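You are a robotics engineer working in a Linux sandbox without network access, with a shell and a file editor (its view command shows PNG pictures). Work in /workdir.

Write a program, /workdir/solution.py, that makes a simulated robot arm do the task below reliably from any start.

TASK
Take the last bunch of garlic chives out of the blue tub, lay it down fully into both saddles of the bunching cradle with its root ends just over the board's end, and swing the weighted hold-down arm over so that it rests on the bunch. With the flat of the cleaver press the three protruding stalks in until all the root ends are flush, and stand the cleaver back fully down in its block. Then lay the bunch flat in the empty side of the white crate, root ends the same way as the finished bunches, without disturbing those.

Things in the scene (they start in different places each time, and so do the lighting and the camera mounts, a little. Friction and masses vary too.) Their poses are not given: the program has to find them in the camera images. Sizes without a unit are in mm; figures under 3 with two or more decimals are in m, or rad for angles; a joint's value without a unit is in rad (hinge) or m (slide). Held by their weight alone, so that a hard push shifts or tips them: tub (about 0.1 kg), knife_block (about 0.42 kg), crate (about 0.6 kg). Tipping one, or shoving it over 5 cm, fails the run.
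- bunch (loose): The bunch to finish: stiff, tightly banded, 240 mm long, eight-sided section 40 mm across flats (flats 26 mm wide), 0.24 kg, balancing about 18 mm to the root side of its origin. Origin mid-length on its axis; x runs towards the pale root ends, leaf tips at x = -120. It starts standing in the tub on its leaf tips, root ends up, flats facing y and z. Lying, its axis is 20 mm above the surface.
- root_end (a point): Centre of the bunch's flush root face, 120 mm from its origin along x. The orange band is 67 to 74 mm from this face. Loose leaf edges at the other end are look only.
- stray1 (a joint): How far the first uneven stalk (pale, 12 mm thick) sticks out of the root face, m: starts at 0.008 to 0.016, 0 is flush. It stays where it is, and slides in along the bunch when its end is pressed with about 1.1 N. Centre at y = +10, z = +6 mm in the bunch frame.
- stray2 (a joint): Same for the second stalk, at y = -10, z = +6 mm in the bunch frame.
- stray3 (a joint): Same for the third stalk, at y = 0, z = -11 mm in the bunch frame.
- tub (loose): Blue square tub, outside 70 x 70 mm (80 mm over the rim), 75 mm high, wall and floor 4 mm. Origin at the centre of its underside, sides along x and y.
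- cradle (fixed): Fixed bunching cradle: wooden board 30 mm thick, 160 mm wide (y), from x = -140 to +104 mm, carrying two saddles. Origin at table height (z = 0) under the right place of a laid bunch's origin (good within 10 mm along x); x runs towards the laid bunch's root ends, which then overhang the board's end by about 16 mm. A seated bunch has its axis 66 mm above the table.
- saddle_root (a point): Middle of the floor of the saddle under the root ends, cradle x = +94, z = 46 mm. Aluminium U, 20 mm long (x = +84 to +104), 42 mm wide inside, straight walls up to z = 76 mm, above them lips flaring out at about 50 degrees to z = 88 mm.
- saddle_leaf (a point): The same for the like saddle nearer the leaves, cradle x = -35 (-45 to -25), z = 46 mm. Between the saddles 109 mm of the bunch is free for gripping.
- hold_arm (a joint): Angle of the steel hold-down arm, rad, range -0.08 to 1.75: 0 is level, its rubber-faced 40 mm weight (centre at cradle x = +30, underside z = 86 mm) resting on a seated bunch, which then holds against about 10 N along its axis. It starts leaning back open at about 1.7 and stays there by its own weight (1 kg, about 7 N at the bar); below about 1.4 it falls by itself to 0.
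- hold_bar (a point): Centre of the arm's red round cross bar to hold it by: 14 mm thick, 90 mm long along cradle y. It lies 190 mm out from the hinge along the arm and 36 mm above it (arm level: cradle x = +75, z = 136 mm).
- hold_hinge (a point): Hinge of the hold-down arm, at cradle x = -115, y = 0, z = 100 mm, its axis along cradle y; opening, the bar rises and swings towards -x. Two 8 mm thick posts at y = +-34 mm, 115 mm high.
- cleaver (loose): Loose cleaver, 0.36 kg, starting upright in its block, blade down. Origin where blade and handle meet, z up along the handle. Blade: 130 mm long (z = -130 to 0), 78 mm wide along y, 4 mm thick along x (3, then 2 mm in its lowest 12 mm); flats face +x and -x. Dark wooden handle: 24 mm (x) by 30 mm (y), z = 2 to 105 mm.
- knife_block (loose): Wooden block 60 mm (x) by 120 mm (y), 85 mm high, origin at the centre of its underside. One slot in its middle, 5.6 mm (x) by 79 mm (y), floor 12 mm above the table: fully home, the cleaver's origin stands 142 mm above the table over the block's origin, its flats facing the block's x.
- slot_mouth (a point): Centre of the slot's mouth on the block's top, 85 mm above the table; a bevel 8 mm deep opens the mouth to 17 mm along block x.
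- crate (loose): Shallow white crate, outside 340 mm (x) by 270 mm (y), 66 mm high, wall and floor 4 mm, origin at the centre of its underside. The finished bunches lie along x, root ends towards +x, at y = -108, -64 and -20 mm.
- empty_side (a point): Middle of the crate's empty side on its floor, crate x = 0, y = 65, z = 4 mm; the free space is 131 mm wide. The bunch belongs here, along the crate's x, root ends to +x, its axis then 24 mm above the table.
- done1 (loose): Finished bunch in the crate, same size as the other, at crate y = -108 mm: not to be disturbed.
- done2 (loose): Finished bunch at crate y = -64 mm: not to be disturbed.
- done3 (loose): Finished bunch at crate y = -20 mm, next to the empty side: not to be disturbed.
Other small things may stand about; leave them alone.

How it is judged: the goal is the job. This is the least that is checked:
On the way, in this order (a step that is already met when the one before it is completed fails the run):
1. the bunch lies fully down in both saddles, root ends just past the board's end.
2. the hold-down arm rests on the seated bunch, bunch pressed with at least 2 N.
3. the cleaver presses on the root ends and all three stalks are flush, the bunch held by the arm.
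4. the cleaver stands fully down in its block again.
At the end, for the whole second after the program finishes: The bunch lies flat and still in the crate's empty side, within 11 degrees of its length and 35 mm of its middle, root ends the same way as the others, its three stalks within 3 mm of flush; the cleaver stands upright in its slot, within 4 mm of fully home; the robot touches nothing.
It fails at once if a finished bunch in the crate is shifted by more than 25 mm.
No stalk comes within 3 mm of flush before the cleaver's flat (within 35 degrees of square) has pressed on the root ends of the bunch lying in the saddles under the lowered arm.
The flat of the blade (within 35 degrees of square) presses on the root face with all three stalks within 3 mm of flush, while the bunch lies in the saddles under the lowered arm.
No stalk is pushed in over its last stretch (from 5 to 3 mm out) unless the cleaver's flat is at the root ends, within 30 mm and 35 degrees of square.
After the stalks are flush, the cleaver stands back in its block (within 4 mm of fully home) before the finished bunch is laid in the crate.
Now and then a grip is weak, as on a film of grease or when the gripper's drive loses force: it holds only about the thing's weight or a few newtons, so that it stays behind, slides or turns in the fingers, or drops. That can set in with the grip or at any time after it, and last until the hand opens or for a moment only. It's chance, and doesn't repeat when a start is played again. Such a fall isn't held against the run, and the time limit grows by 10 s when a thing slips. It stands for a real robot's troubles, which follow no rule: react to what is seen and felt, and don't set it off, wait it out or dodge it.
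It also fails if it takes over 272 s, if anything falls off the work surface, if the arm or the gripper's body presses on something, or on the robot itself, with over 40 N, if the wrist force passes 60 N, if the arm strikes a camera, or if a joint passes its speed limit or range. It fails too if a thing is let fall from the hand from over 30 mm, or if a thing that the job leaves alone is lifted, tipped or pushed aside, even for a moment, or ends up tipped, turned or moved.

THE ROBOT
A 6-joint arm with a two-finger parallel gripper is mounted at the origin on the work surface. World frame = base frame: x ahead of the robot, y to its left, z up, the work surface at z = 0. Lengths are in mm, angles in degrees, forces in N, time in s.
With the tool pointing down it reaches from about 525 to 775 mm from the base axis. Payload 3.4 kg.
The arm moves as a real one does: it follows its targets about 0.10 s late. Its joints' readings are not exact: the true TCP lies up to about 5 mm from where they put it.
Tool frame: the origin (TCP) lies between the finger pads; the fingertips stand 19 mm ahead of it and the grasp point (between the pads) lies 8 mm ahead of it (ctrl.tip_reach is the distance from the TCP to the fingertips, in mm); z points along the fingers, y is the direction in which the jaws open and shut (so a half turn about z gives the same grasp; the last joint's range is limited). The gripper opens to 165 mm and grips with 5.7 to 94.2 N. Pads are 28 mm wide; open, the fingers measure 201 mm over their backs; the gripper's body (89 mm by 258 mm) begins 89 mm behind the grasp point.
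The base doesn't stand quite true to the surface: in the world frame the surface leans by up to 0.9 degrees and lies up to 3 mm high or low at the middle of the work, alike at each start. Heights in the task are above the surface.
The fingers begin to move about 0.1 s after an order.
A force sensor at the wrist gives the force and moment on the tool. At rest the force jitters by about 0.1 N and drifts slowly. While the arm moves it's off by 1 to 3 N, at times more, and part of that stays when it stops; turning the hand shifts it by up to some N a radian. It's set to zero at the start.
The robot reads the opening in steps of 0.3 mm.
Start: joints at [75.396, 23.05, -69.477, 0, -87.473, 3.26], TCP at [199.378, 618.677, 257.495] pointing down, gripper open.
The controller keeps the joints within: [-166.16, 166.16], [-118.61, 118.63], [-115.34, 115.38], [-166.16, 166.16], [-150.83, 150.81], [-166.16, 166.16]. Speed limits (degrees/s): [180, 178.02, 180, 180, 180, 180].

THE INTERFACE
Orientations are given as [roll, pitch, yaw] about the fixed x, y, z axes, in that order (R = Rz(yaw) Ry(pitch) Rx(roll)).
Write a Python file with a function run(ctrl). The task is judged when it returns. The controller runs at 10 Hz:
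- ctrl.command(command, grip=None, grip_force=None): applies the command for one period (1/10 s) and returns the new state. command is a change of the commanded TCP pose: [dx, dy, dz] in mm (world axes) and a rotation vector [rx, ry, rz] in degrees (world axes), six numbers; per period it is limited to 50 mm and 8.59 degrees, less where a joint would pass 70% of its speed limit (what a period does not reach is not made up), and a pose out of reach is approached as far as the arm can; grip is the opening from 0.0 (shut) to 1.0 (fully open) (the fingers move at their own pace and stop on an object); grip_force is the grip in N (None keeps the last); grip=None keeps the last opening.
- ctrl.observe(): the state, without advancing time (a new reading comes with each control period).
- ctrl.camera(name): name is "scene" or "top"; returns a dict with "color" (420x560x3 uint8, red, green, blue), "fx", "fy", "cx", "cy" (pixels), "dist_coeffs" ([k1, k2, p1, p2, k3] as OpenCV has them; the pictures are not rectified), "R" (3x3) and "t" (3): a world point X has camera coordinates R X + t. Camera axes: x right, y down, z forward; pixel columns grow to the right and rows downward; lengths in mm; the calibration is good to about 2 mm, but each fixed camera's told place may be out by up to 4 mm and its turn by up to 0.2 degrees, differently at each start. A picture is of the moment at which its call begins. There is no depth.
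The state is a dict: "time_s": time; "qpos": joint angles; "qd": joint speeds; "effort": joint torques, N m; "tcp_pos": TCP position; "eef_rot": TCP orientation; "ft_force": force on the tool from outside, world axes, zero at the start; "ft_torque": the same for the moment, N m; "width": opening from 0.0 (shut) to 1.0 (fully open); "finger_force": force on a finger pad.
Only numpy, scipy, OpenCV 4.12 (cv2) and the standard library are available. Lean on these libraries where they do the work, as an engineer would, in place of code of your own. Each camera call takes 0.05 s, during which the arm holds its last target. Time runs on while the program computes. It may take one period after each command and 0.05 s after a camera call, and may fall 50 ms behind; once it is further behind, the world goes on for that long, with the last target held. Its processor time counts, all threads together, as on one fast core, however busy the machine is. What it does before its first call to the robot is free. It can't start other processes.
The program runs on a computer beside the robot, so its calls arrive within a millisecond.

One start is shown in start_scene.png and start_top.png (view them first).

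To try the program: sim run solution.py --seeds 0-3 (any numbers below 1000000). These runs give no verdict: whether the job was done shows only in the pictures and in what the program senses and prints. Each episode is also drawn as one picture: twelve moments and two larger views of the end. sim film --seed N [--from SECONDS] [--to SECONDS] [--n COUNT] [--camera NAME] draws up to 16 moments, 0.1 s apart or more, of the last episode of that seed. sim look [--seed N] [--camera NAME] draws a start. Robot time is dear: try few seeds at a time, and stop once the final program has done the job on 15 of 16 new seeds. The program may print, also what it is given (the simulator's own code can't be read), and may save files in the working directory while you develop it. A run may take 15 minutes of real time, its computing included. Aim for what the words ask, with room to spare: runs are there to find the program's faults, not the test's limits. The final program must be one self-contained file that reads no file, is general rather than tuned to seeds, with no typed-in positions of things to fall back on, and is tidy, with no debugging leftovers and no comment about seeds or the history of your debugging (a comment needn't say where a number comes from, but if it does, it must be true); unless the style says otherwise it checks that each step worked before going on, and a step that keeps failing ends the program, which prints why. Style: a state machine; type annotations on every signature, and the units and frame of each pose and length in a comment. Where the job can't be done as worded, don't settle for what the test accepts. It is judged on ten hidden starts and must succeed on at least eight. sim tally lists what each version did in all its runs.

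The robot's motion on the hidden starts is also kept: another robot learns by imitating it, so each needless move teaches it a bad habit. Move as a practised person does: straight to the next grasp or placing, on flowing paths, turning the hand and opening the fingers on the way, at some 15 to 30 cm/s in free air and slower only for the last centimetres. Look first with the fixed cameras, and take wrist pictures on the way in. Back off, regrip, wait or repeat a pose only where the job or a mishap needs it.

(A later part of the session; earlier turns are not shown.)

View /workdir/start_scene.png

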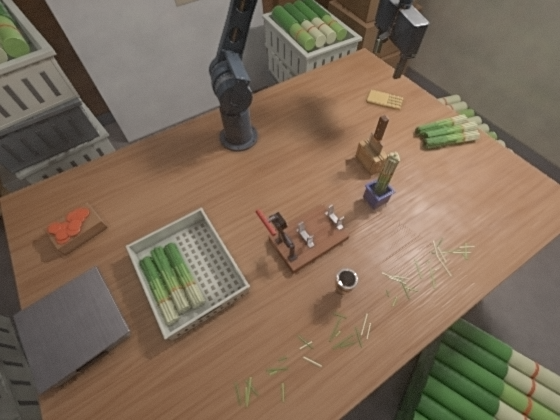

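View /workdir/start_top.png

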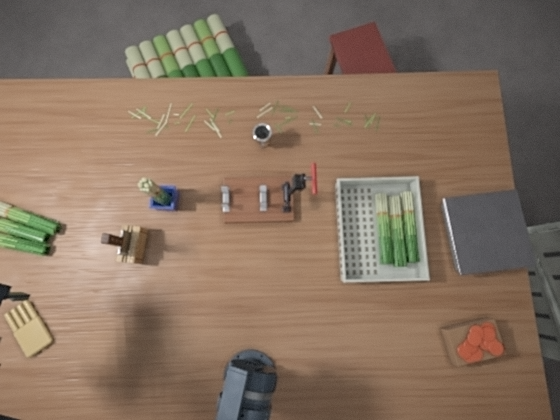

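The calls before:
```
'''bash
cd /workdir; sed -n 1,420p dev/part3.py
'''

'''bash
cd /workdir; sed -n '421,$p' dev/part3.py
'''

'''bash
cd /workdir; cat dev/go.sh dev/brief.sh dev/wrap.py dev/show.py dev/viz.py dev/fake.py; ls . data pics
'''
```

```text


# ---------------------------------------------------------------- moving

NO_AXES = np.zeros((0, 3))
SENSOR = -212 * Z  # where the wrist sensor takes its moments, TCP frame, mm
BUMP = 42.0  # N at the wrist at which any move is broken off


def excess(value: Array, threshold: float) -> Array:
    """The part of a value beyond +-threshold."""
    return value - np.clip(value, -threshold, threshold)


class Robot:
    """The arm and gripper: smooth moves, guarded moves and grips."""

    def __init__(self, ctrl: Any) -> None:
        self.ctrl = ctrl
        self.state = ctrl.observe()
        self.goal = link_poses(START_JOINTS)[-1]  # commanded TCP, world frame, mm
        self.speed = 0.0  # mm/s at the end of the last move
        self.order, self.squeeze = FULL_OPENING, 30.0  # ordered opening (mm) and grip force (N)
        self.held_width: float | None = None  # mm, while something should be in the hand
        self.rest_force, self.rest_torque = np.zeros((2, 3))  # readings that count as no contact, world axes

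    @property
    def tcp(self) -> Pose:
        """Measured TCP, world frame, mm."""
        return link_poses(self.state["qpos"])[-1]

    @property
    def opening(self) -> float:
        """Measured opening, mm."""
        return self.state["width"] * FULL_OPENING

    @property
    def firm(self) -> bool:
        """Whether the fingers press about as hard as ordered."""
        return self.state["finger_force"] > 0.6 * self.squeeze

    @property
    def force(self) -> Array:
        """Force on the tool since the last tare, world axes, N."""
        return self.state["ft_force"] - self.rest_force

    def moment(self, point: Array) -> Array:
        """Moment on the tool since the last tare about a world point (mm), world axes, N m."""
        lever = transform(self.tcp, [SENSOR])[0] - point
        return self.state["ft_torque"] - self.rest_torque + np.cross(lever / 1000, self.force)

    def tare(self) -> None:
        self.rest_force, self.rest_torque = np.array(self.state["ft_force"]), np.array(self.state["ft_torque"])

    def step(self, goal: Pose) -> None:
        """Spend one period moving to a world TCP pose, watching the grip and the wrist force."""
        before = np.linalg.norm(self.state["ft_force"])
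        command = np.concatenate(difference(self.goal, goal))
        self.state = self.ctrl.command(command, grip=self.order / FULL_OPENING, grip_force=self.squeeze)
        self.goal = goal
        if self.held_width is not None and self.opening < self.held_width - 6:
            raise Mishap("the thing slipped out of the fingers")
        if before <= BUMP < np.linalg.norm(self.state["ft_force"]):
            self.step(self.tcp)
            raise Mishap("the hand bumped into something")

    def give(self, axes: Array, threshold: float = 1.5, gain: float = 0.09) -> Array:
        """Move (world frame, mm) that eases the force beyond a threshold (N) along world axes; gain in mm/N."""
        return np.clip(gain * excess(axes @ self.force, threshold), -1.5, 1.5) @ axes

    def glide(self, legs: Sequence[Leg], end_speed: float = 0.0, soft: Array = NO_AXES,
              until: Callable[[], bool] | None = None) -> None:
        """Follow the legs, yielding along the `soft` world axes, and end at a speed in mm/s.

        `until` is asked after each period and cuts the move short.
        """
        eased, path, self.speed = np.zeros(3), schedule(self.goal, legs, self.speed, end_speed), 0.0
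        for goal in path:
            eased = eased + self.give(soft, 4.0, 0.04)
            self.step(shifted(goal, eased))
            if until and until():
                return
        self.speed = end_speed

    def feel(self, direction: Array, quick: float, most: float, stop_force: float, soft: Array = NO_AXES) -> bool:
        """Creep along a world direction; whether something pushes back with stop_force (N) within `most` mm.

        The first `quick` mm go faster. The hand yields along the `soft` world axes.
        """
        way, self.speed = 0.0, 0.0
        while -self.force @ direction <= stop_force:
            if way >= most:
                return False
            stride = float(np.clip(0.5 * (quick - way), 1.0, 3.0))
            self.step(shifted(self.goal, stride * direction + self.give(soft)))
            way += stride
        return True

    def sink(self, depth: float, across: Array, pivot: Array) -> None:
        """Work the load `depth` mm down a funnel, yielding along a world axis and about an upright through a pivot."""
        way, self.speed = 0.0, 0.0
        for _ in range(35):
            if way >= depth:
                return
            stride = float(np.clip(0.45 * (depth - way), 1.0, 3.0))
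            if self.force @ UP > 4:
                stride = min(stride, 0.05 * (10 - self.force @ UP))
            turn = np.clip(0.7 * excess(self.moment(pivot) @ UP, 0.12), -0.4, 0.4)
            twisted = make_pose(pivot, turn * UP) @ make_pose(-pivot) @ self.goal
            self.step(shifted(twisted, self.give(across[None]) - stride * UP))
            way += stride

    def close(self, width: float, squeeze: float) -> None:
        """Grip a thing about `width` mm wide with a force in N, letting the hand centre itself on it."""
        self.order, self.squeeze, self.speed = 0.0, squeeze, 0.0
        self.tare()
        jaws = self.goal[:3, 1]
        for count in range(15):
            before = self.opening
            pulled = (self.tcp - self.goal)[:3, 3] @ jaws if self.firm else 0.0
            self.step(shifted(self.goal, pulled * jaws))
            if count > 1 and before - self.opening < 0.7:
                break
        debug("close", self.opening, self.state["finger_force"], self.force)
        if not width - 3 < self.opening < width + 9:
            raise Mishap(f"the fingers closed on {self.opening:.0f} mm instead of {width:.0f} mm")
        if not self.firm:
            raise Mishap("the grip is weak")
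        self.held_width = width

    def release(self, spread: float) -> None:
        """Open the fingers by `spread` mm and wait until they are off the thing."""
        free = min(self.opening + 8, FULL_OPENING - 1)
        self.order, self.held_width, self.speed = min(self.opening + spread, FULL_OPENING), None, 0.0
        for _ in range(20):
            self.step(self.goal)
            if self.opening > free:
                return
        raise Abort("the fingers do not open")


LINK_POINTS = {index: skin(shape.solids, 50) for index, shape in LINK_SHAPES.items()}  # link frames, mm
PALM_POINTS = skin([PALM], 27)  # TCP frame, mm
HAND_POINTS = np.r_[PALM_POINTS, skin([BRACKET, WRIST], 27), lattice((-20, 20), range(-110, 111, 22), [-81])]
FOREARM_ROOM = 60.0  # mm that the palm keeps from the forearm's axis
RISES = sorted(lattice(*[(0, 60, 130, 220, 330, 460)] * 2), key=np.linalg.norm)  # mm, at either end of an arc


def room(poses: Pose, extra: Array, obstacles: Sequence[Body]) -> float:
    """Least distance (mm) of the arm, the palm and extra TCP-frame points from obstacles at world TCP poses.

    It is negative if the robot cannot take up one of the poses.
    """
    joints = solve_joints(poses)
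    if not (np.abs(joints) < JOINT_LIMITS - 2).all():
        return -1.0
    links = link_poses(joints)
    palm = transform(inverse(links[2]) @ poses, PALM_POINTS)
    if (np.hypot(palm[..., 0], palm[..., 1]) < FOREARM_ROOM).any():
        return -1.0
    points = [transform(links[index], local) for index, local in LINK_POINTS.items()]
    return clearance(np.concatenate(points + [transform(poses, np.r_[HAND_POINTS, extra])], axis=1), obstacles)


def finger_points(opening: float) -> Array:
    """Points on the fingers at an opening, TCP frame, mm."""
    return skin(finger_boxes(opening), 13)


def arc(start: Pose, end: Pose, rises: Array) -> Pose:
    """World TCP poses on a cubic curve that leaves its start upwards and comes down to its end, by `rises` (mm)."""
    share = np.linspace(0, 1, 25)[:, None]
    eased = share * share * (3 - 2 * share)
    first, last = solve_joints(np.array([start, end]))
    poses = link_poses(first + eased * (last - first))[-1]
    poses[:, :3, 3] = start[:3, 3] + eased * (end - start)[:3, 3]
    poses[:, :3, 3] += 3 * share * (1 - share) * ((1 - share) * rises[0] + share * rises[1]) * UP
    return poses


def route(start: Pose, end: Pose, extra: Array, obstacles: Sequence[Body]) -> list[Leg]:
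    """Legs of the lowest arc between world TCP poses that keeps the robot and extra points clear; none if none does."""
    margin = min(22.0, 0.8 * room(np.array([start, end]), extra, obstacles))
    for rises in RISES if margin >= 0 else ():
        poses = arc(start, end, rises + min(55.0, 0.3 * distance(start, end)))
        if all(room(some, extra, obstacles) >= margin for some in (poses[2::4], poses)) and reachable(solve_joints(poses)):
            return [Leg(pose) for pose in poses[1:]]
    return []


class Sight(NamedTuple):
    """What the cameras showed at one moment."""
    views: list[View]
    robot: list[list[Body]]  # the robot's bodies as each view caught them; the last is the gripper

    def from_hand(self) -> list[View]:
        """The views as if all had caught the gripper where the last one did."""
        views = [copy.copy(view) for view in self.views]
        for view, bodies in zip(views, self.robot):
            view.extrinsics = view.extrinsics @ bodies[-1].pose @ inverse(self.robot[-1][-1].pose)
        return views


class Eyes:
    """The two fixed cameras, kept in line with the robot by sighting the gripper."""

    NAMES = ("top", "scene")

    def __init__(self, ctrl: Any) -> None:
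        self.ctrl = ctrl
        self.first = [View(ctrl.camera(name)) for name in self.NAMES]
        self.old_greens: list[Array] = []
        self.fixes: list[list[tuple[Array, Array, float]]] = [[], []]  # world point (mm), shift (pixels), weight

    def survey(self) -> dict[str, Sighting]:
        """Find the things in the first pictures, and note where other bunches lie."""
        sightings = find_things(self.first)
        for view in self.first:
            mask = (cv2.blur(view.colours["green"] + view.colours["pale"], (3, 3)) > 0.4).astype(np.uint8)
            ends = view.project(transform(sightings["bunch"].pose, [-120 * X, 136 * X])).round().astype(int)
            cv2.line(mask, *map(tuple, ends.tolist()), 0, 30)
            self.old_greens.append(mask.astype(np.float32))
        return sightings

    def shift(self, index: int, point: Array) -> Array:
        """Pixels by which things near a world point (mm) appear off their projection in a camera."""
        if not self.fixes[index]:
            return np.zeros(2)
        points, shifts, weights = map(np.array, zip(*self.fixes[index]))
        return np.average(shifts, 0, weights / (1 + (np.linalg.norm(points - point, axis=1) / 200) ** 4))

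    def look(self, obstacles: Sequence[Body]) -> Sight:
        """Take fresh pictures and line them up on the gripper."""
        shots = [(self.ctrl.observe(), self.ctrl.camera(name)) for name in self.NAMES]
        sight = Sight([View(shot) for _, shot in shots],
                      [robot_bodies(state["qpos"], state["width"] * FULL_OPENING) for state, _ in shots])
        for index, (view, bodies) in enumerate(zip(*sight)):
            view.old_greens = self.old_greens[index]
            self.take_fix(index, view, bodies[-1], [*bodies[:-1], *obstacles])
        return sight

    def take_fix(self, index: int, view: View, hand: Body, others: Sequence[Body]) -> None:
        """Shift a camera's view so that the gripper falls where it is seen, and remember that shift."""
        middle = transform(hand.pose, [hand.shape.middle])[0]
        view.shift = self.shift(index, middle)
        line = view.outline(hand, others)
        pixels = view.project(transform(hand.pose, line.points))

        def score(offsets: Array, soft: bool) -> Array:
            return view.contrast(pixels + offsets[:, None], line.tints, soft)

        offset, strength = climb(score, [4, 4], 9, 4)
        if strength > 1 and len(line.tints) > 25:
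            view.shift = view.shift + offset
            self.fixes[index].append((middle, view.shift, len(line.tints) * strength))
        debug("fix", self.NAMES[index], middle, view.shift, strength, len(line.tints))

    def corrected(self, sighting: Sighting) -> Pose:
        """World pose of a thing from its first sighting and what is known of the cameras by now."""
        moves = [view.level_move(sighting.middle, sighting.shifts[index] - self.shift(index, sighting.middle))
                 for index, view in enumerate(self.first)]
        debug("  corrected", *moves)
        return shifted(sighting.pose, np.mean(moves, axis=0))


# ---------------------------------------------------------------- the job

class Grasp(NamedTuple):
    """One way to hold a thing."""
    turn: Pose  # a turn that leaves the thing looking the same, in its frame
    grip: Pose  # TCP in the frame of the thing so turned, mm
    width: float  # mm between the pads
    cost: float  # how awkward it is, in degrees of joint travel


def grip_at(point: Vector, tilt: float, spin: float) -> Pose:
    """TCP in a thing's frame (mm): grasp point on a point, fingers along -z tilted about y, then spun; degrees."""
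    return make_pose(point, tilt * Y) @ make_pose(turn=180 * X) @ make_pose(-8 * Z, spin * Z)


def bunch_grasps(rolls: Iterable[float], places: Iterable[float], tilts: Iterable[float], best: float) -> list[Grasp]:
    """Grasps across two flats, at places along the bunch (mm); rolls, tilts and the best tilt in degrees."""
    return [Grasp(make_pose(turn=roll * X), grip_at(place * X, tilt, spin), 40,
                  15 * abs((roll + 45) % 90 - 45) + abs(place - 18) + 2 * abs(tilt - best))
            for roll, place, tilt, spin in lattice(rolls, places, tilts, (0, 180))]


# The standing bunch is held at a slant, so that the hand leans as little as it can both at the tub and the cradle.
STANDING_GRASPS = bunch_grasps(lattice(range(0, 360, 90), (0, -9, 9)).sum(axis=1), (18, 3), (20, 27, 34, 40, 46), 27)
LYING_GRASPS = bunch_grasps([0], (18, 3, 36), (0, 15, 30, 45, -15, -30), 0)
PRESSING_GRASPS = [Grasp(make_pose(turn=turn * Z), grip_at(40 * Z, 0, spin), 24, 0)
                   for turn, spin in lattice((0, 180), (90, -90))]
RESCUE_GRASPS = [Grasp(make_pose(turn=turn * Z), grip_at(place * Z, tilt, spin), 30, abs(abs(tilt) - 52) + place / 2)
                 for turn, place, tilt, spin in lattice((0, 180), (36, 60), (65, 52, 40, 20, 0, -20, -40, -52, -65), (0, 180))]

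SLIDE = 24.0  # mm that the bunch slides along the saddles on its way in and out, as its tips lie under the hinge
SPREAD = 36.0  # mm by which the fingers open beyond a thing's width
BUNCH_SQUEEZE, BAR_SQUEEZE, CLEAVER_SQUEEZE = 45.0, 25.0, 80.0  # N
MAX_TRIES = 5


class State(Enum):
    SURVEY = auto()
    TAKE_BUNCH = auto()
    SEAT_BUNCH = auto()
    LOWER_ARM = auto()
    TAKE_CLEAVER = auto()
    PRESS_STALKS = auto()
    SHEATHE_CLEAVER = auto()
    RAISE_ARM = auto()
    PACK_BUNCH = auto()
    RECOVER = auto()
    DONE = auto()


class Job:
    """The state machine. Each state has a method of its name that does the step, checks it and names the next."""

    def __init__(self, ctrl: Any) -> None:
        self.robot, self.eyes = Robot(ctrl), Eyes(ctrl)
        self.sightings: dict[str, Sighting] = {}  # of the things not yet touched
        self.poses: dict[str, Pose] = {}  # world frame, mm
        self.arm_angle = OPEN_ANGLE  # degrees
        self.flush = False  # whether the stalks have been pressed in
        self.handled = ""  # name of the thing last taken hold of
        self.grip = np.eye(4)  # TCP in the frame of that thing, mm
        self.exit: list[Leg] = []  # takes the hand clear of its last place at the start of the next move

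    def run(self) -> None:
        """Go through the states until the job is done or a step keeps failing."""
        state, failures = State.SURVEY, Counter()
        while state is not State.DONE:
            debug("==", state.name)
            try:
                state = getattr(self, state.name.lower())()
            except Mishap as mishap:
                print(f"{state.name}: {mishap}")
                failures[state] += 1
                if failures[state] >= MAX_TRIES:
                    raise Abort(f"{state.name} failed {MAX_TRIES} times, the last time because {mishap}") from mishap
                state = State.RECOVER

    # What is known of the scene.

    def bunch_at(self, name: str, place: Pose, tolerance: Vector, angle: float) -> bool:
        """Whether the bunch is within a tolerance (mm) and an angle (degrees) of a place in a thing's frame."""
        offset = inverse(self.poses[name] @ place) @ self.poses["bunch"]
        return bool((np.abs(offset[:3, 3]) < tolerance).all() and offset[0, 0] > np.cos(np.radians(angle)))

    @property
    def seated(self) -> bool:
        return self.bunch_at("cradle", SEATED, (7, 6, 6), 5)

    @property
    def packed(self) -> bool:
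        return self.bunch_at("crate", PACKED, (18, 22, 9), 7)

    @property
    def sheathed(self) -> bool:
        return bool(np.linalg.norm(relative(self.poses["block"] @ SHEATHED, self.poses["cleaver"])) < 8)

    def next_step(self) -> State:
        """What remains to be done next, with an empty hand."""
        if not self.sheathed:
            return State.TAKE_CLEAVER
        if self.flush and self.packed:
            return State.DONE
        if self.flush or not self.seated:
            return State.TAKE_BUNCH if self.arm_angle > 90 else State.RAISE_ARM
        return State.TAKE_CLEAVER if self.arm_angle == 0 else State.LOWER_ARM

    def obstacles(self, but: str = "") -> list[Body]:
        """All things but the named one."""
        bodies = [Body(shape, self.poses[name]) for name, shape in SHAPES.items() if name != but]
        return bodies + [Body(HOLD_ARM, self.poses["cradle"] @ hold_arm_pose(self.arm_angle))]

    def look(self, held: str = "") -> Sight:
        """Take pictures, and with them improve the poses of the things not yet touched."""
        sight = self.eyes.look(self.obstacles(held))
        self.poses.update({name: self.eyes.corrected(sighting) for name, sighting in self.sightings.items()})
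        return sight

    def see_slip(self, name: str) -> bool:
        """Look whether the held thing has moved in the fingers, and if so, note how it is held now."""
        sight = self.look(name)
        views, robot = sight.from_hand(), sight.robot[-1]
        tcp, held = robot[-1].pose, inverse(self.grip)
        along = held[:3, 0] if name == "bunch" else held[:3, 2]
        rate = bunch_score(views) if name == "bunch" else cleaver_score(views[1:], tcp @ held, robot + self.obstacles(name))

        def moved(offsets: Array) -> Pose:
            return make_pose(offsets[:, :1] * along + offsets[:, 1:2] * np.cross(Y, along), offsets[:, 2:] * Y) @ held

        def score(offsets: Array, soft: bool) -> Array:
            return rate(tcp @ moved(offsets), soft)

        near, unmoved = climb(score, [3, 2, 2], 3, 2)
        far, best = climb(score, [66, 16, 32], (23, 5, 13), 4)
        slipped = best > unmoved + (0.04 if name == "bunch" else 0.25) and bool((np.abs(far) > [7, 7, 5]).any())
        debug("inhand", name, near, "%.2f" % unmoved, far, "%.2f" % best, slipped, held=(name, self.grip, self.obstacles(name)))
        if slipped:
            self.grip = inverse(moved(far[None])[0])
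        return slipped

    def see_bunch(self, sight: Sight) -> bool:
        """Look whether the bunch is about where it is thought to be; a clear difference is noted."""
        rate, meant = bunch_score(sight.views), self.poses["bunch"]
        unmoved = fit_pose(rate, meant, [3, 2, 2, 0, 1, 1], 3, 1)
        fit = fit_pose(rate, meant, [40, 14, 14, 0, 10, 10], (9, 3, 3, 3, 3, 3), 5)
        debug("see_bunch", "%.2f %.2f" % (unmoved.score, fit.score), *difference(np.eye(4), inverse(meant) @ fit.pose))
        if fit.score > unmoved.score + 0.04:
            self.poses["bunch"] = fit.pose
        return fit.score > 0.15

    def see_arm(self, sight: Sight) -> None:
        """Note the hold-down arm's angle from where its red bar shows."""
        angles = np.arange(-5.0, OPEN_ANGLE + 1)
        points = transform(self.poses["cradle"] @ hold_arm_pose(angles), HOLD_ARM.patches[0][1])
        red = np.mean([view.colour_at("red", points).mean(axis=1) for view in sight.views], axis=0)
        debug("see_arm", "%.2f" % red.max(), angles[red.argmax()])
```

```text
        if red.max() > 0.2:
            angle = float(np.average(angles, weights=excess(red, 0.7 * red.max())))
            self.arm_angle = OPEN_ANGLE if angle > 90 else 0.0 if abs(angle) < 2.5 else angle

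    # Ways and grasps.

    def way_to(self, end: Pose, extra: Array, held: str = "") -> list[Leg]:
        """Legs from here to a world TCP pose, with extra TCP-frame points kept clear; none if there is no way."""
        legs = route(self.exit[-1].goal if self.exit else self.robot.goal, end, extra, self.obstacles(held))
        return legs and self.exit + legs

    def reach(self, end: Pose, opening: float, then: Sequence[Leg] = ()) -> None:
        """Bring the empty hand to a world TCP pose, and on along further legs, opening it (mm) on the way."""
        robot = self.robot
        legs = self.way_to(end, finger_points(opening))
        if not legs:
            raise Mishap("there is no clear way for the hand")
        start, free = robot.goal, distance(robot.goal, self.exit[-1].goal) if self.exit else 0.0

        def open_when_free() -> bool:
            if distance(start, robot.tcp) >= 0.9 * free:
                robot.order = opening
            return False

        self.exit = []
        robot.glide([*legs, *then], 0.0 if then else 70.0, until=open_when_free)

    def load_points(self, name: str, grip: Pose, width: float) -> Array:
        """Points on the fingers and on a thing held with a grip and width, TCP frame, mm."""
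        return np.r_[finger_points(width), transform(inverse(grip), skin(SHAPES[name].solids, 20))]

    def carry(self, name: str, end: Pose) -> None:
        """Bring the held thing to a world pose, and make up for it if it has slipped on the way."""
        for _ in range(3):
            legs = self.way_to(end @ self.grip, self.load_points(name, self.grip, self.robot.opening), name)
            if not legs:
                raise Mishap(f"there is no clear way for the {name}")
            self.exit = []
            self.robot.glide(legs, 50.0)
            if not self.see_slip(name):
                return
        raise Mishap(f"the {name} keeps slipping")

    def choose(self, name: str, grasps: Sequence[Grasp], lift: float, target: Pose) -> tuple[Grasp, float]:
        """The handiest grasp, and its opening (mm), to lift a thing by `lift` mm and bring it to a world pose."""
        grips, others = np.array([grasp.grip for grasp in grasps]), self.obstacles(name)
        picks, places = self.poses[name] @ np.array([grasp.turn for grasp in grasps]) @ grips, target @ grips
        joints = np.stack([solve_joints(poses) for poses in (np.broadcast_to(self.robot.goal, picks.shape), picks, places)], 1)
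        costs = np.linalg.norm(np.diff(joints, axis=1), axis=2).sum(axis=1) + [grasp.cost for grasp in grasps]
        options: list[tuple[float, int, float]] = []
        for index in sorted(np.flatnonzero((np.abs(joints) < JOINT_LIMITS - 2).all(axis=(1, 2))), key=costs.__getitem__):
            if len(options) > 5 and costs[index] > min(options)[0]:
                break
            space = min(room(np.array([picks[index], raised(picks[index], lift)]), NO_AXES, self.obstacles()),
                        room(places[index][None], NO_AXES, others))
            openings = [opening for opening in grasps[index].width + np.array([SPREAD, 0.45 * SPREAD])
                        if space > 8 and clearance(transform(picks[index], finger_points(opening)), others) > 0.5]
            if openings:
                options.append((costs[index] + 10 * max(0.0, 30 - space) - 3 * openings[0], index, openings[0]))
        for _, index, opening in sorted(options)[:8]:
            load = self.load_points(name, grips[index], grasps[index].width)
            if (route(raised(picks[index], lift), raised(places[index], 60), load, others)
                    and self.way_to(raised(picks[index], 0.85 * lift), finger_points(opening))):
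                debug("choice", index, grasps[index].cost, opening, len(options))
                return grasps[index], opening
        raise Abort(f"there is no way to take hold of the {name} where it is")

    def grasp(self, name: str, grasps: Sequence[Grasp], lift: float, target: Pose, squeeze: float) -> None:
        """Close the hand with a force (N) on a thing that is to be lifted by `lift` mm and brought to a world pose."""
        robot = self.robot
        grasp, opening = self.choose(name, grasps, lift, target)
        self.reach(raised(self.poses[name] @ grasp.turn @ grasp.grip, 0.85 * lift), opening)
        self.look()
        self.handled, self.grip = name, grasp.grip
        self.sightings.pop(name, None)
        self.poses[name] = self.poses[name] @ grasp.turn
        pick = self.poses[name] @ self.grip
        if clearance(transform(pick, finger_points(opening)), self.obstacles(name)) > 14:
            robot.glide([Leg(pick, 200)])
        else:
            robot.glide([Leg(raised(pick, 12), 150)], 30.0)
            robot.tare()
            robot.feel(-UP, 12, 12, 6)
        robot.close(grasp.width, squeeze)
        self.grip = inverse(self.poses[name]) @ shifted(robot.tcp, (self.poses[name] @ self.grip - robot.tcp)[:3, 3]
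                                                        @ np.outer(pick[:3, 1], pick[:3, 1]))

    def lift(self, name: str, rise: float, speed: float, slide: Vector = (0, 0, 0)) -> None:
        """Slide the gripped thing (world frame, mm), start raising it by `rise` mm, and check that it comes along."""
        robot = self.robot
        base = shifted(robot.goal, slide)
        legs = [Leg(base, CAREFUL, 4)] if np.any(slide) else []
        robot.glide(legs + [Leg(raised(base, rise - 25), speed)], min(speed, 110.0), base[:3, 1][None] if legs else NO_AXES)
        if self.see_slip(name) or not robot.firm:
            robot.tare()
            robot.feel(-UP, rise, rise - 25, 7)
            robot.release(SPREAD)
            raise Mishap(f"the {name} did not come along")
        self.exit = [Leg(raised(robot.goal, 25), FAST, 10)]

    def swing_arm(self, angle: float) -> None:
        """Take the hold-down arm by the ends of its bar and swing it to an angle in degrees."""
        robot, cradle = self.robot, self.poses["cradle"]
        bars = transform(hold_arm_pose(np.linspace(self.arm_angle, angle, 16)), [BAR])[:, 0] - 4 * Z
        here = solve_joints(robot.goal[None])
        paths = [cradle @ np.array([grip_at(bar, 0, spin) for bar in bars]) for spin in (0, 180)]
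        path = min(paths, key=lambda poses: np.linalg.norm(solve_joints(poses[:1]) - here))
        self.reach(raised(path[0], 40), 90 + 30, [Leg(path[0], 150)])
        self.handled = "arm"
        robot.close(90, BAR_SQUEEZE)
        path = shifted(path, (robot.tcp - path[0])[:3, 3])

        def landed() -> bool:
            return height(robot.goal[:3, 3]) < 190 and angle < 45 and robot.force @ UP > 10

        robot.glide([Leg(pose, 170) for pose in path[1:]], 20.0 if angle < 45 else 0.0, cradle[:3, :3].T, landed)

    # The states.

    def survey(self) -> State:
        self.sightings = self.eyes.survey()
        self.poses = {name: sighting.pose for name, sighting in self.sightings.items()}
        return State.TAKE_BUNCH

    def take_bunch(self) -> State:
        """Take the bunch from wherever it is: the tub, the saddles, or where it has fallen."""
        cradle = self.poses["cradle"]
        target = self.poses["crate"] @ PACKED if self.flush else cradle @ make_pose(SLIDE * X) @ SEATED
        standing, slide = self.poses["bunch"][2, 0] > 0.7, np.zeros(3)
        if self.bunch_at("cradle", SEATED, (40, 10, 14), 10):
            slide = max(SLIDE - relative(cradle, self.poses["bunch"])[0], 0) * cradle[:3, 0] + 1.5 * UP
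        rise = 100 if standing else 65
        self.grasp("bunch", STANDING_GRASPS if standing else LYING_GRASPS, rise, target, BUNCH_SQUEEZE)
        self.lift("bunch", rise, 160, slide)
        return State.PACK_BUNCH if self.flush else State.SEAT_BUNCH

    def seat_bunch(self) -> State:
        """Lower the bunch between the saddles' lips short of its place, and slide its tips under the hinge."""
        robot = self.robot
        self.carry("bunch", self.poses["cradle"] @ make_pose([SLIDE, 0, 58]) @ SEATED)
        cradle = self.poses["cradle"]
        robot.glide([Leg(cradle @ make_pose([SLIDE, 0, 32]) @ SEATED @ self.grip, CAREFUL)], 30.0)
        robot.tare()
        robot.sink(29, cradle[:3, 1], transform(cradle, [30 * X])[0])
        along, _, above = relative(cradle @ SEATED, robot.tcp @ inverse(self.grip))
        debug("sunk", *difference(SEATED, inverse(cradle) @ robot.tcp @ inverse(self.grip)), robot.force)
        if above < 9:
            robot.glide([Leg(shifted(robot.goal, -along * cradle[:3, 0]), 70)], soft=cradle[:3, 1:3].T)
        touched = robot.feel(-UP, 4, 14, 3, cradle[:3, 1][None])
        self.poses["bunch"] = robot.tcp @ inverse(self.grip)
        along, across, above = relative(cradle @ SEATED, self.poses["bunch"])
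        debug("slid", touched, along, across, above, robot.force)
        robot.release(SPREAD)
        self.exit = [Leg(raised(robot.goal, 50), FAST, 25)]
        if touched and abs(above) < 6:
            self.sightings.pop("cradle", None)
            self.poses["cradle"] = cradle @ make_pose(across * Y)
            self.poses["bunch"] = self.poses["cradle"] @ make_pose(along * X) @ SEATED
        if not (self.see_bunch(self.look("bunch")) and self.seated):
            raise Mishap("the bunch does not lie in the saddles as it should")
        return self.next_step()

    def lower_arm(self) -> State:
        """Swing the hold-down arm over and set it down on the bunch."""
        robot, cradle = self.robot, self.poses["cradle"]
        self.swing_arm(0.8)
        rests = robot.feel(cradle[:3, :3] @ unit([BAR[2], 0, -BAR[0]]), 3, 16, -1.0)
        above = relative(cradle @ hold_arm_pose(0) @ make_pose(BAR), robot.tcp)[2] - 4
        debug("lowered", rests, above, robot.force)
        robot.release(26)
        self.arm_angle, self.exit = 0.0, [Leg(raised(robot.goal, 40), FAST, 15)]
        if not rests or abs(above) > 6:
            raise Mishap("the hold-down arm did not come to rest level")
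        return self.next_step()

    def blade_at(self, gap: float, rise: float = 0) -> Pose:
        """World pose of the cleaver with its flat `gap` mm from the root face, raised by `rise` mm."""
        root_face = relative(self.poses["cradle"], self.poses["bunch"])[0] + 120
        return self.poses["cradle"] @ make_pose([root_face + 2 + gap, 0, 162 + rise])

    def take_cleaver(self) -> State:
        """Draw the cleaver from its block for pressing, or pick it up where it has fallen to put it back."""
        robot = self.robot
        if not self.sheathed:
            self.grasp("cleaver", RESCUE_GRASPS, 65, self.poses["block"] @ SHEATHED, CLEAVER_SQUEEZE)
            self.lift("cleaver", 65, 120)
            return State.SHEATHE_CLEAVER
        self.grasp("cleaver", PRESSING_GRASPS, SLOT_DEPTH + 24, self.blade_at(0), CLEAVER_SQUEEZE)
        self.sightings.pop("block", None)
        self.lift("cleaver", SLOT_DEPTH + 24, 75)
        # The loose block follows the blade, so the slot is where the blade leaves it, on the side away from any rubbing.
        cleaver = robot.tcp @ inverse(self.grip)
        rub = robot.moment(transform(robot.tcp, [SENSOR])[0]) @ cleaver[:3, 0]
        block = cleaver @ make_pose(np.clip(2 * rub, -0.45, 0.45) * Y) @ inverse(SHEATHED)
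        self.poses["block"] = raised(block, -height(block[:3, 3]))
        debug("drawn", rub * 100)
        return State.PRESS_STALKS

    def press_stalks(self) -> State:
        """Push the flat of the blade along the bunch until, past the give of the stalks, it meets the root face."""
        robot, inwards = self.robot, -self.poses["cradle"][:3, 0]
        self.carry("cleaver", self.blade_at(32, 50))
        robot.glide([Leg(self.blade_at(30) @ self.grip, 120, 20), Leg(self.blade_at(24) @ self.grip, 40)], 25.0)
        robot.tare()
        stopped = robot.feel(inwards, 22, 32, 6.2)
        gap = relative(self.blade_at(0), robot.tcp @ inverse(self.grip))[0]
        debug("pressed", stopped, gap, robot.force @ inwards)
        robot.step(robot.goal)
        self.flush = gap < 7 and (stopped or -robot.force @ inwards > 4.5)
        self.exit = [Leg(self.blade_at(22) @ self.grip, 120, 15), Leg(self.blade_at(26, 50) @ self.grip, 200, 20)]
        if self.flush:
            self.poses["bunch"] = shifted(self.poses["bunch"], -gap * inwards)
        else:
            self.fail(State.PRESS_STALKS, "the blade did not meet the root face")
        return State.SHEATHE_CLEAVER

    def sheathe_cleaver(self) -> State:
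        """Enter the blade in the slot, slide it home and let go."""
        robot, home = self.robot, self.poses["block"] @ SHEATHED
        self.carry("cleaver", raised(home, SLOT_DEPTH + 26))
        robot.glide([Leg(raised(home, SLOT_DEPTH + 10) @ self.grip, 60)], 30.0)
        robot.tare()
        if robot.feel(-UP, 26, 23, 5):
            self.find_slot()
        left = relative(home, robot.goal @ inverse(self.grip))[2]
        debug("entered", left, robot.force)
        robot.speed = 30.0
        robot.glide([Leg(raised(robot.goal, 10 - left), 110)], 30.0, home[:3, :2].T, self.pushed_up)
        down = robot.feel(-UP, 9, 18, 4)
        self.poses["cleaver"] = robot.tcp @ inverse(self.grip)
        above = relative(home, self.poses["cleaver"])[2]
        debug("home", down, above, robot.force)
        if above > 25:
            raise Mishap("the cleaver sticks in the slot")
        robot.release(SPREAD)
        self.poses["block"] = raised(self.poses["cleaver"], -above) @ inverse(SHEATHED)
        self.exit = [Leg(raised(robot.goal, 85), FAST, 15)]
        if not down or abs(above) > 3:
            raise Mishap("the cleaver may not be fully home")
        return self.next_step()

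    def pushed_up(self) -> bool:
        return self.robot.force @ UP > 12

    def find_slot(self) -> None:
        """With a corner of the blade caught on the block, slide away from that corner until the blade drops in."""
        robot = self.robot
        robot.step(robot.goal)
        start = robot.tcp @ inverse(self.grip)
        corner = np.sign(robot.moment(transform(start, [-130 * Z])[0]) @ start[:3, 0])
        debug("caught", corner, robot.moment(transform(start, [-130 * Z])[0]) @ start[:3, 0] * 100, robot.force)
        for _ in range(40):
            push = robot.force @ UP
            sideways = -0.35 * corner * start[:3, 1] if push > 3 else 0
            robot.step(shifted(robot.goal, sideways - np.clip(0.15 * (8 - push), -0.4, 1.5) * UP))
            if relative(start, robot.tcp @ inverse(self.grip))[2] < -4:
                return
        raise Mishap("the blade does not find the slot")

    def raise_arm(self) -> State:
        """Swing the hold-down arm back until it leans open, and let go."""
        robot = self.robot
        self.swing_arm(OPEN_ANGLE - 2)
        robot.release(26)
        self.arm_angle, self.exit = OPEN_ANGLE, [Leg(raised(robot.goal, 35), FAST, 15)]
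        return self.next_step()

    def pack_bunch(self) -> State:
        """Lay the bunch in the crate's empty side, draw back and look at the result."""
        robot = self.robot
        self.carry("bunch", raised(self.poses["crate"] @ PACKED, 75))
        robot.glide([Leg(raised(self.poses["crate"] @ PACKED, 9) @ self.grip, 150)], 25.0)
        robot.tare()
        down = robot.feel(-UP, 9, 20, 3)
        self.poses["bunch"] = robot.tcp @ inverse(self.grip)
        debug("packed", down, relative(self.poses["crate"] @ PACKED, self.poses["bunch"]))
        robot.release(24)
        robot.glide([Leg(raised(robot.goal, 100))])
        if not (self.see_bunch(self.look()) and self.packed):
            raise Mishap("the bunch does not lie in the crate as it should")
        return self.next_step()

    def recover(self) -> State:
        raise Abort("no recovery yet")


def debug(*items: Any, **more: Any) -> None:
    pass


def run(ctrl: Any) -> None:
    """Do the job, or print why it cannot be done."""
    try:
        Job(ctrl).run()
    except Abort as reason:
        print(f"Stopped: {reason}")
```

```text
#!/bin/bash
cd /workdir; cat dev/core.py dev/part2.py dev/part3.py > dev/lib.py; cat dev/lib.py dev/wrap.py > dev/try.py; sim run dev/try.py --seeds $1
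grep -v -e '== ' -e 'drawn' -e swung -e 'bar off' | sed 's/^ *//' | tr '\n' '|' | sed 's/|seed/\n\nseed/g; s/peaks ([^)]*)//g'; echo

# ---- dev wrapper
import pickle as _pk, os as _os, traceback as _tb, time as _time
np.set_printoptions(precision=1,suppress=True,linewidth=200)
_run=run; _LOG=[]; _T=[0.0]
def debug(*a,**k):
    if k: _LOG.append(('obj',_T[0],{n:(v[0],v[1],[(next((m for m,s in SHAPES.items() if s is b.shape),'arm'),b.pose) for b in v[2]]) for n,v in k.items()}))
    t=' '.join(('%.1f'%x if isinstance(x,float) else str(x)) for x in a); _LOG.append(('msg',_T[0],t))
    if not t.startswith(('fix','option','  ')): print('%5.1f'%_T[0],t)
class _C:
    def __init__(s,c): s.c=c; s.tip_reach=c.tip_reach
    def observe(s): return s.c.observe()
    def command(s,cmd,grip=None,grip_force=None):
        r=s.c.command(cmd,grip=grip,grip_force=grip_force); _T[0]=r['time_s']; _LOG.append(('cmd',np.array(cmd),grip,r)); return r
    def camera(s,n):
        st=s.c.observe(); r=s.c.camera(n); _LOG.append(('cam',n,st,r)); return r
def run(ctrl):
    try: _run(_C(ctrl))
    except Exception: print(_tb.format_exc())
    finally:
        key='%d'%(abs(_LOG[0][3]['t'][0])*1000)
        _pk.dump(_LOG,open('/workdir/data/run_%s_%d.pkl'%(key,_time.time()%1e6),'wb')); print('log',key)
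import sys,pickle,glob,os; sys.path.insert(0,'dev')
import lib as L; from lib import *; from viz import *
np.set_printoptions(precision=1,suppress=True,linewidth=200,formatter={'float':'{:6.1f}'.format})
def last(key=''):
    return pickle.load(open(max(glob.glob('/workdir/data/run_%s*.pkl'%key),key=os.path.getmtime),'rb'))
if __name__=='__main__':
    log=last(sys.argv[1].strip('-')); t0,t1=map(float,sys.argv[2:4]); ims=[]; G=link_poses(START_JOINTS)[-1][:3,3]
    for e in log:
        if e[0]=='msg' and t0<=e[1]<=t1: print('    ',e[2])
        if e[0]=='cmd':
            G=G+e[1][:3]; s=e[3]
            if t0<=s['time_s']<=t1: print('%5.2f'%s['time_s'],e[1][:3],s['tcp_pos'],s['tcp_pos']-G,'F',s['ft_force'],'T*100',s['ft_torque']*100,'w %.1f ff %.0f'%(s['width']*165,s['finger_force']))
        if e[0]=='cam' and t0<=e[2]['time_s']<=t1:
            ims.append(draw(L,View(e[3]),[],e[2]['tcp_pos'],66.67,4))
    if ims: sheet(ims,min(4,len(ims)))
import numpy as np,cv2
def draw(L,v,bodies,centre,half=50,k=4,others=()):
    u=v.project(np.array(centre,float))-half
    im=cv2.warpAffine(v.rgb[...,::-1].astype(np.uint8),np.array([[k,0,-u[0]*k],[0,k,-u[1]*k]],float),(int(round(2*half*k)),)*2,flags=cv2.INTER_CUBIC)
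    for b in bodies:
        for p in v.project(L.transform(b.pose,v.outline(b,others).points)): cv2.circle(im,tuple(((p-u)*k).round().astype(int).tolist()),1,(255,255,0),-1)
    return im
def sheet(ims,n,f='/workdir/pics/za.png'):
    ims=list(ims)+[ims[0]*0]*(-len(ims)%n); cv2.imwrite(f,np.vstack([np.hstack(ims[i:i+n]) for i in range(0,len(ims),n)]))
# kinematic stand-in for the controller: checks planning on stored start pictures
import sys,pickle,time; sys.path.insert(0,'dev')
import lib as L; from lib import *
np.set_printoptions(precision=1,suppress=True,linewidth=200)
class Fake:
    def __init__(s,d): s.d=d; s.T=link_poses(START_JOINTS)[-1]; s.t=0; s.w=1; s.Q=[]
    def observe(s): return dict(qpos=solve_joints(s.T[None])[0],width=s.w,ft_force=np.zeros(3),ft_torque=np.zeros(3),finger_force=0,time_s=s.t)
    def camera(s,n): return s.d[n][0]
    def command(s,c,grip=None,grip_force=None):
        assert np.linalg.norm(c[:3])<50 and np.linalg.norm(c[3:])<8.59,c
        p=s.T[:3,3]+c[:3]; s.T=make_pose(turn=c[3:])@s.T; s.T[:3,3]=p; s.t+=.1; s.w=grip; o=s.observe(); s.Q.append(o['qpos']); return o
def close(s,w,f): s.speed=0; s.order=w; s.step(s.goal)
def feel(s,d,free,most,f,soft=0,p=0):
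    s.speed=0
    for _ in range(int(most if most-free<4 else free+(2 if free==22 else 0))): s.step(shifted(s.goal,d))
    return most-free>4
Robot.close=close; Robot.feel=feel; Eyes.look=lambda s,o:None; Job.see_slip=lambda s,n:False; Job.see_bunch=lambda s,n:True; Robot.firm=True
def sink(s,d,a,p):
    for _ in range(d): s.step(raised(s.goal,-1))
Robot.sink=sink
for i in range(int(sys.argv[1]),int(sys.argv[2])):
    c=Fake(pickle.load(open('data/start_%02d.pkl'%i,'rb'))); out=[]
    def dbg(*a):
        if a[0]=='==': out.append('%s@%.0f'%(a[1][:5],c.t))
        if a[0]=='choice': out.append(str(a[1:]))
    L.debug=dbg; t=time.time(); L.run(c); Q=np.array(c.Q)
    print(i,*out,'cpu %.1f'%(time.time()-t),'T %.1f'%c.t, len(Q) and (np.abs(Q).max(0),np.abs(np.diff(Q,axis=0)).max().round(1)))
.:
data
dev
pics
start_scene.png
start_top.png

data:
ident.pkl
run_100120_223350.pkl
run_100120_223685.pkl
run_102396_223373.pkl
run_110079_223707.pkl
run_114053_223693.pkl
run_64903_223722.pkl
run_68751_223083.pkl
run_68751_223153.pkl
run_68751_223229.pkl
run_71759_223720.pkl
run_75381_223346.pkl
run_75381_223655.pkl
run_78686_223369.pkl
run_81043_223378.pkl
run_83227_223341.pkl
run_83227_223685.pkl
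start_00.pkl
start_01.pkl
start_02.pkl
start_03.pkl
start_04.pkl
start_05.pkl
start_06.pkl
start_07.pkl
start_08.pkl
start_09.pkl
start_10.pkl
start_11.pkl
start_12.pkl
start_13.pkl
start_14.pkl
start_15.pkl
start_16.pkl
start_17.pkl
start_18.pkl
start_19.pkl
touch0.pkl
touch1.pkl

pics:
film_11_0.png
film_12_0.png
film_13_1.png
film_26_1.png
film_27_1.png
film_28_1.png
film_34_2.png
film_34_3.png
film_34_4.png
film_34_5.png
film_34_6.png
film_34_7.png
film_35_3.png
film_37_5.png
film_37_6.png
film_41_10.png
film_41_11.png
film_41_8.png
film_41_9.png
fit0.png
fit1.png
fit2.png
fit3.png
fit4.png
fit5.png
fit6.png
fit7.png
look_1.png
m_scene.png
m_top.png
part_0_1.png
part_1_5.png
za.png
zb.png
```

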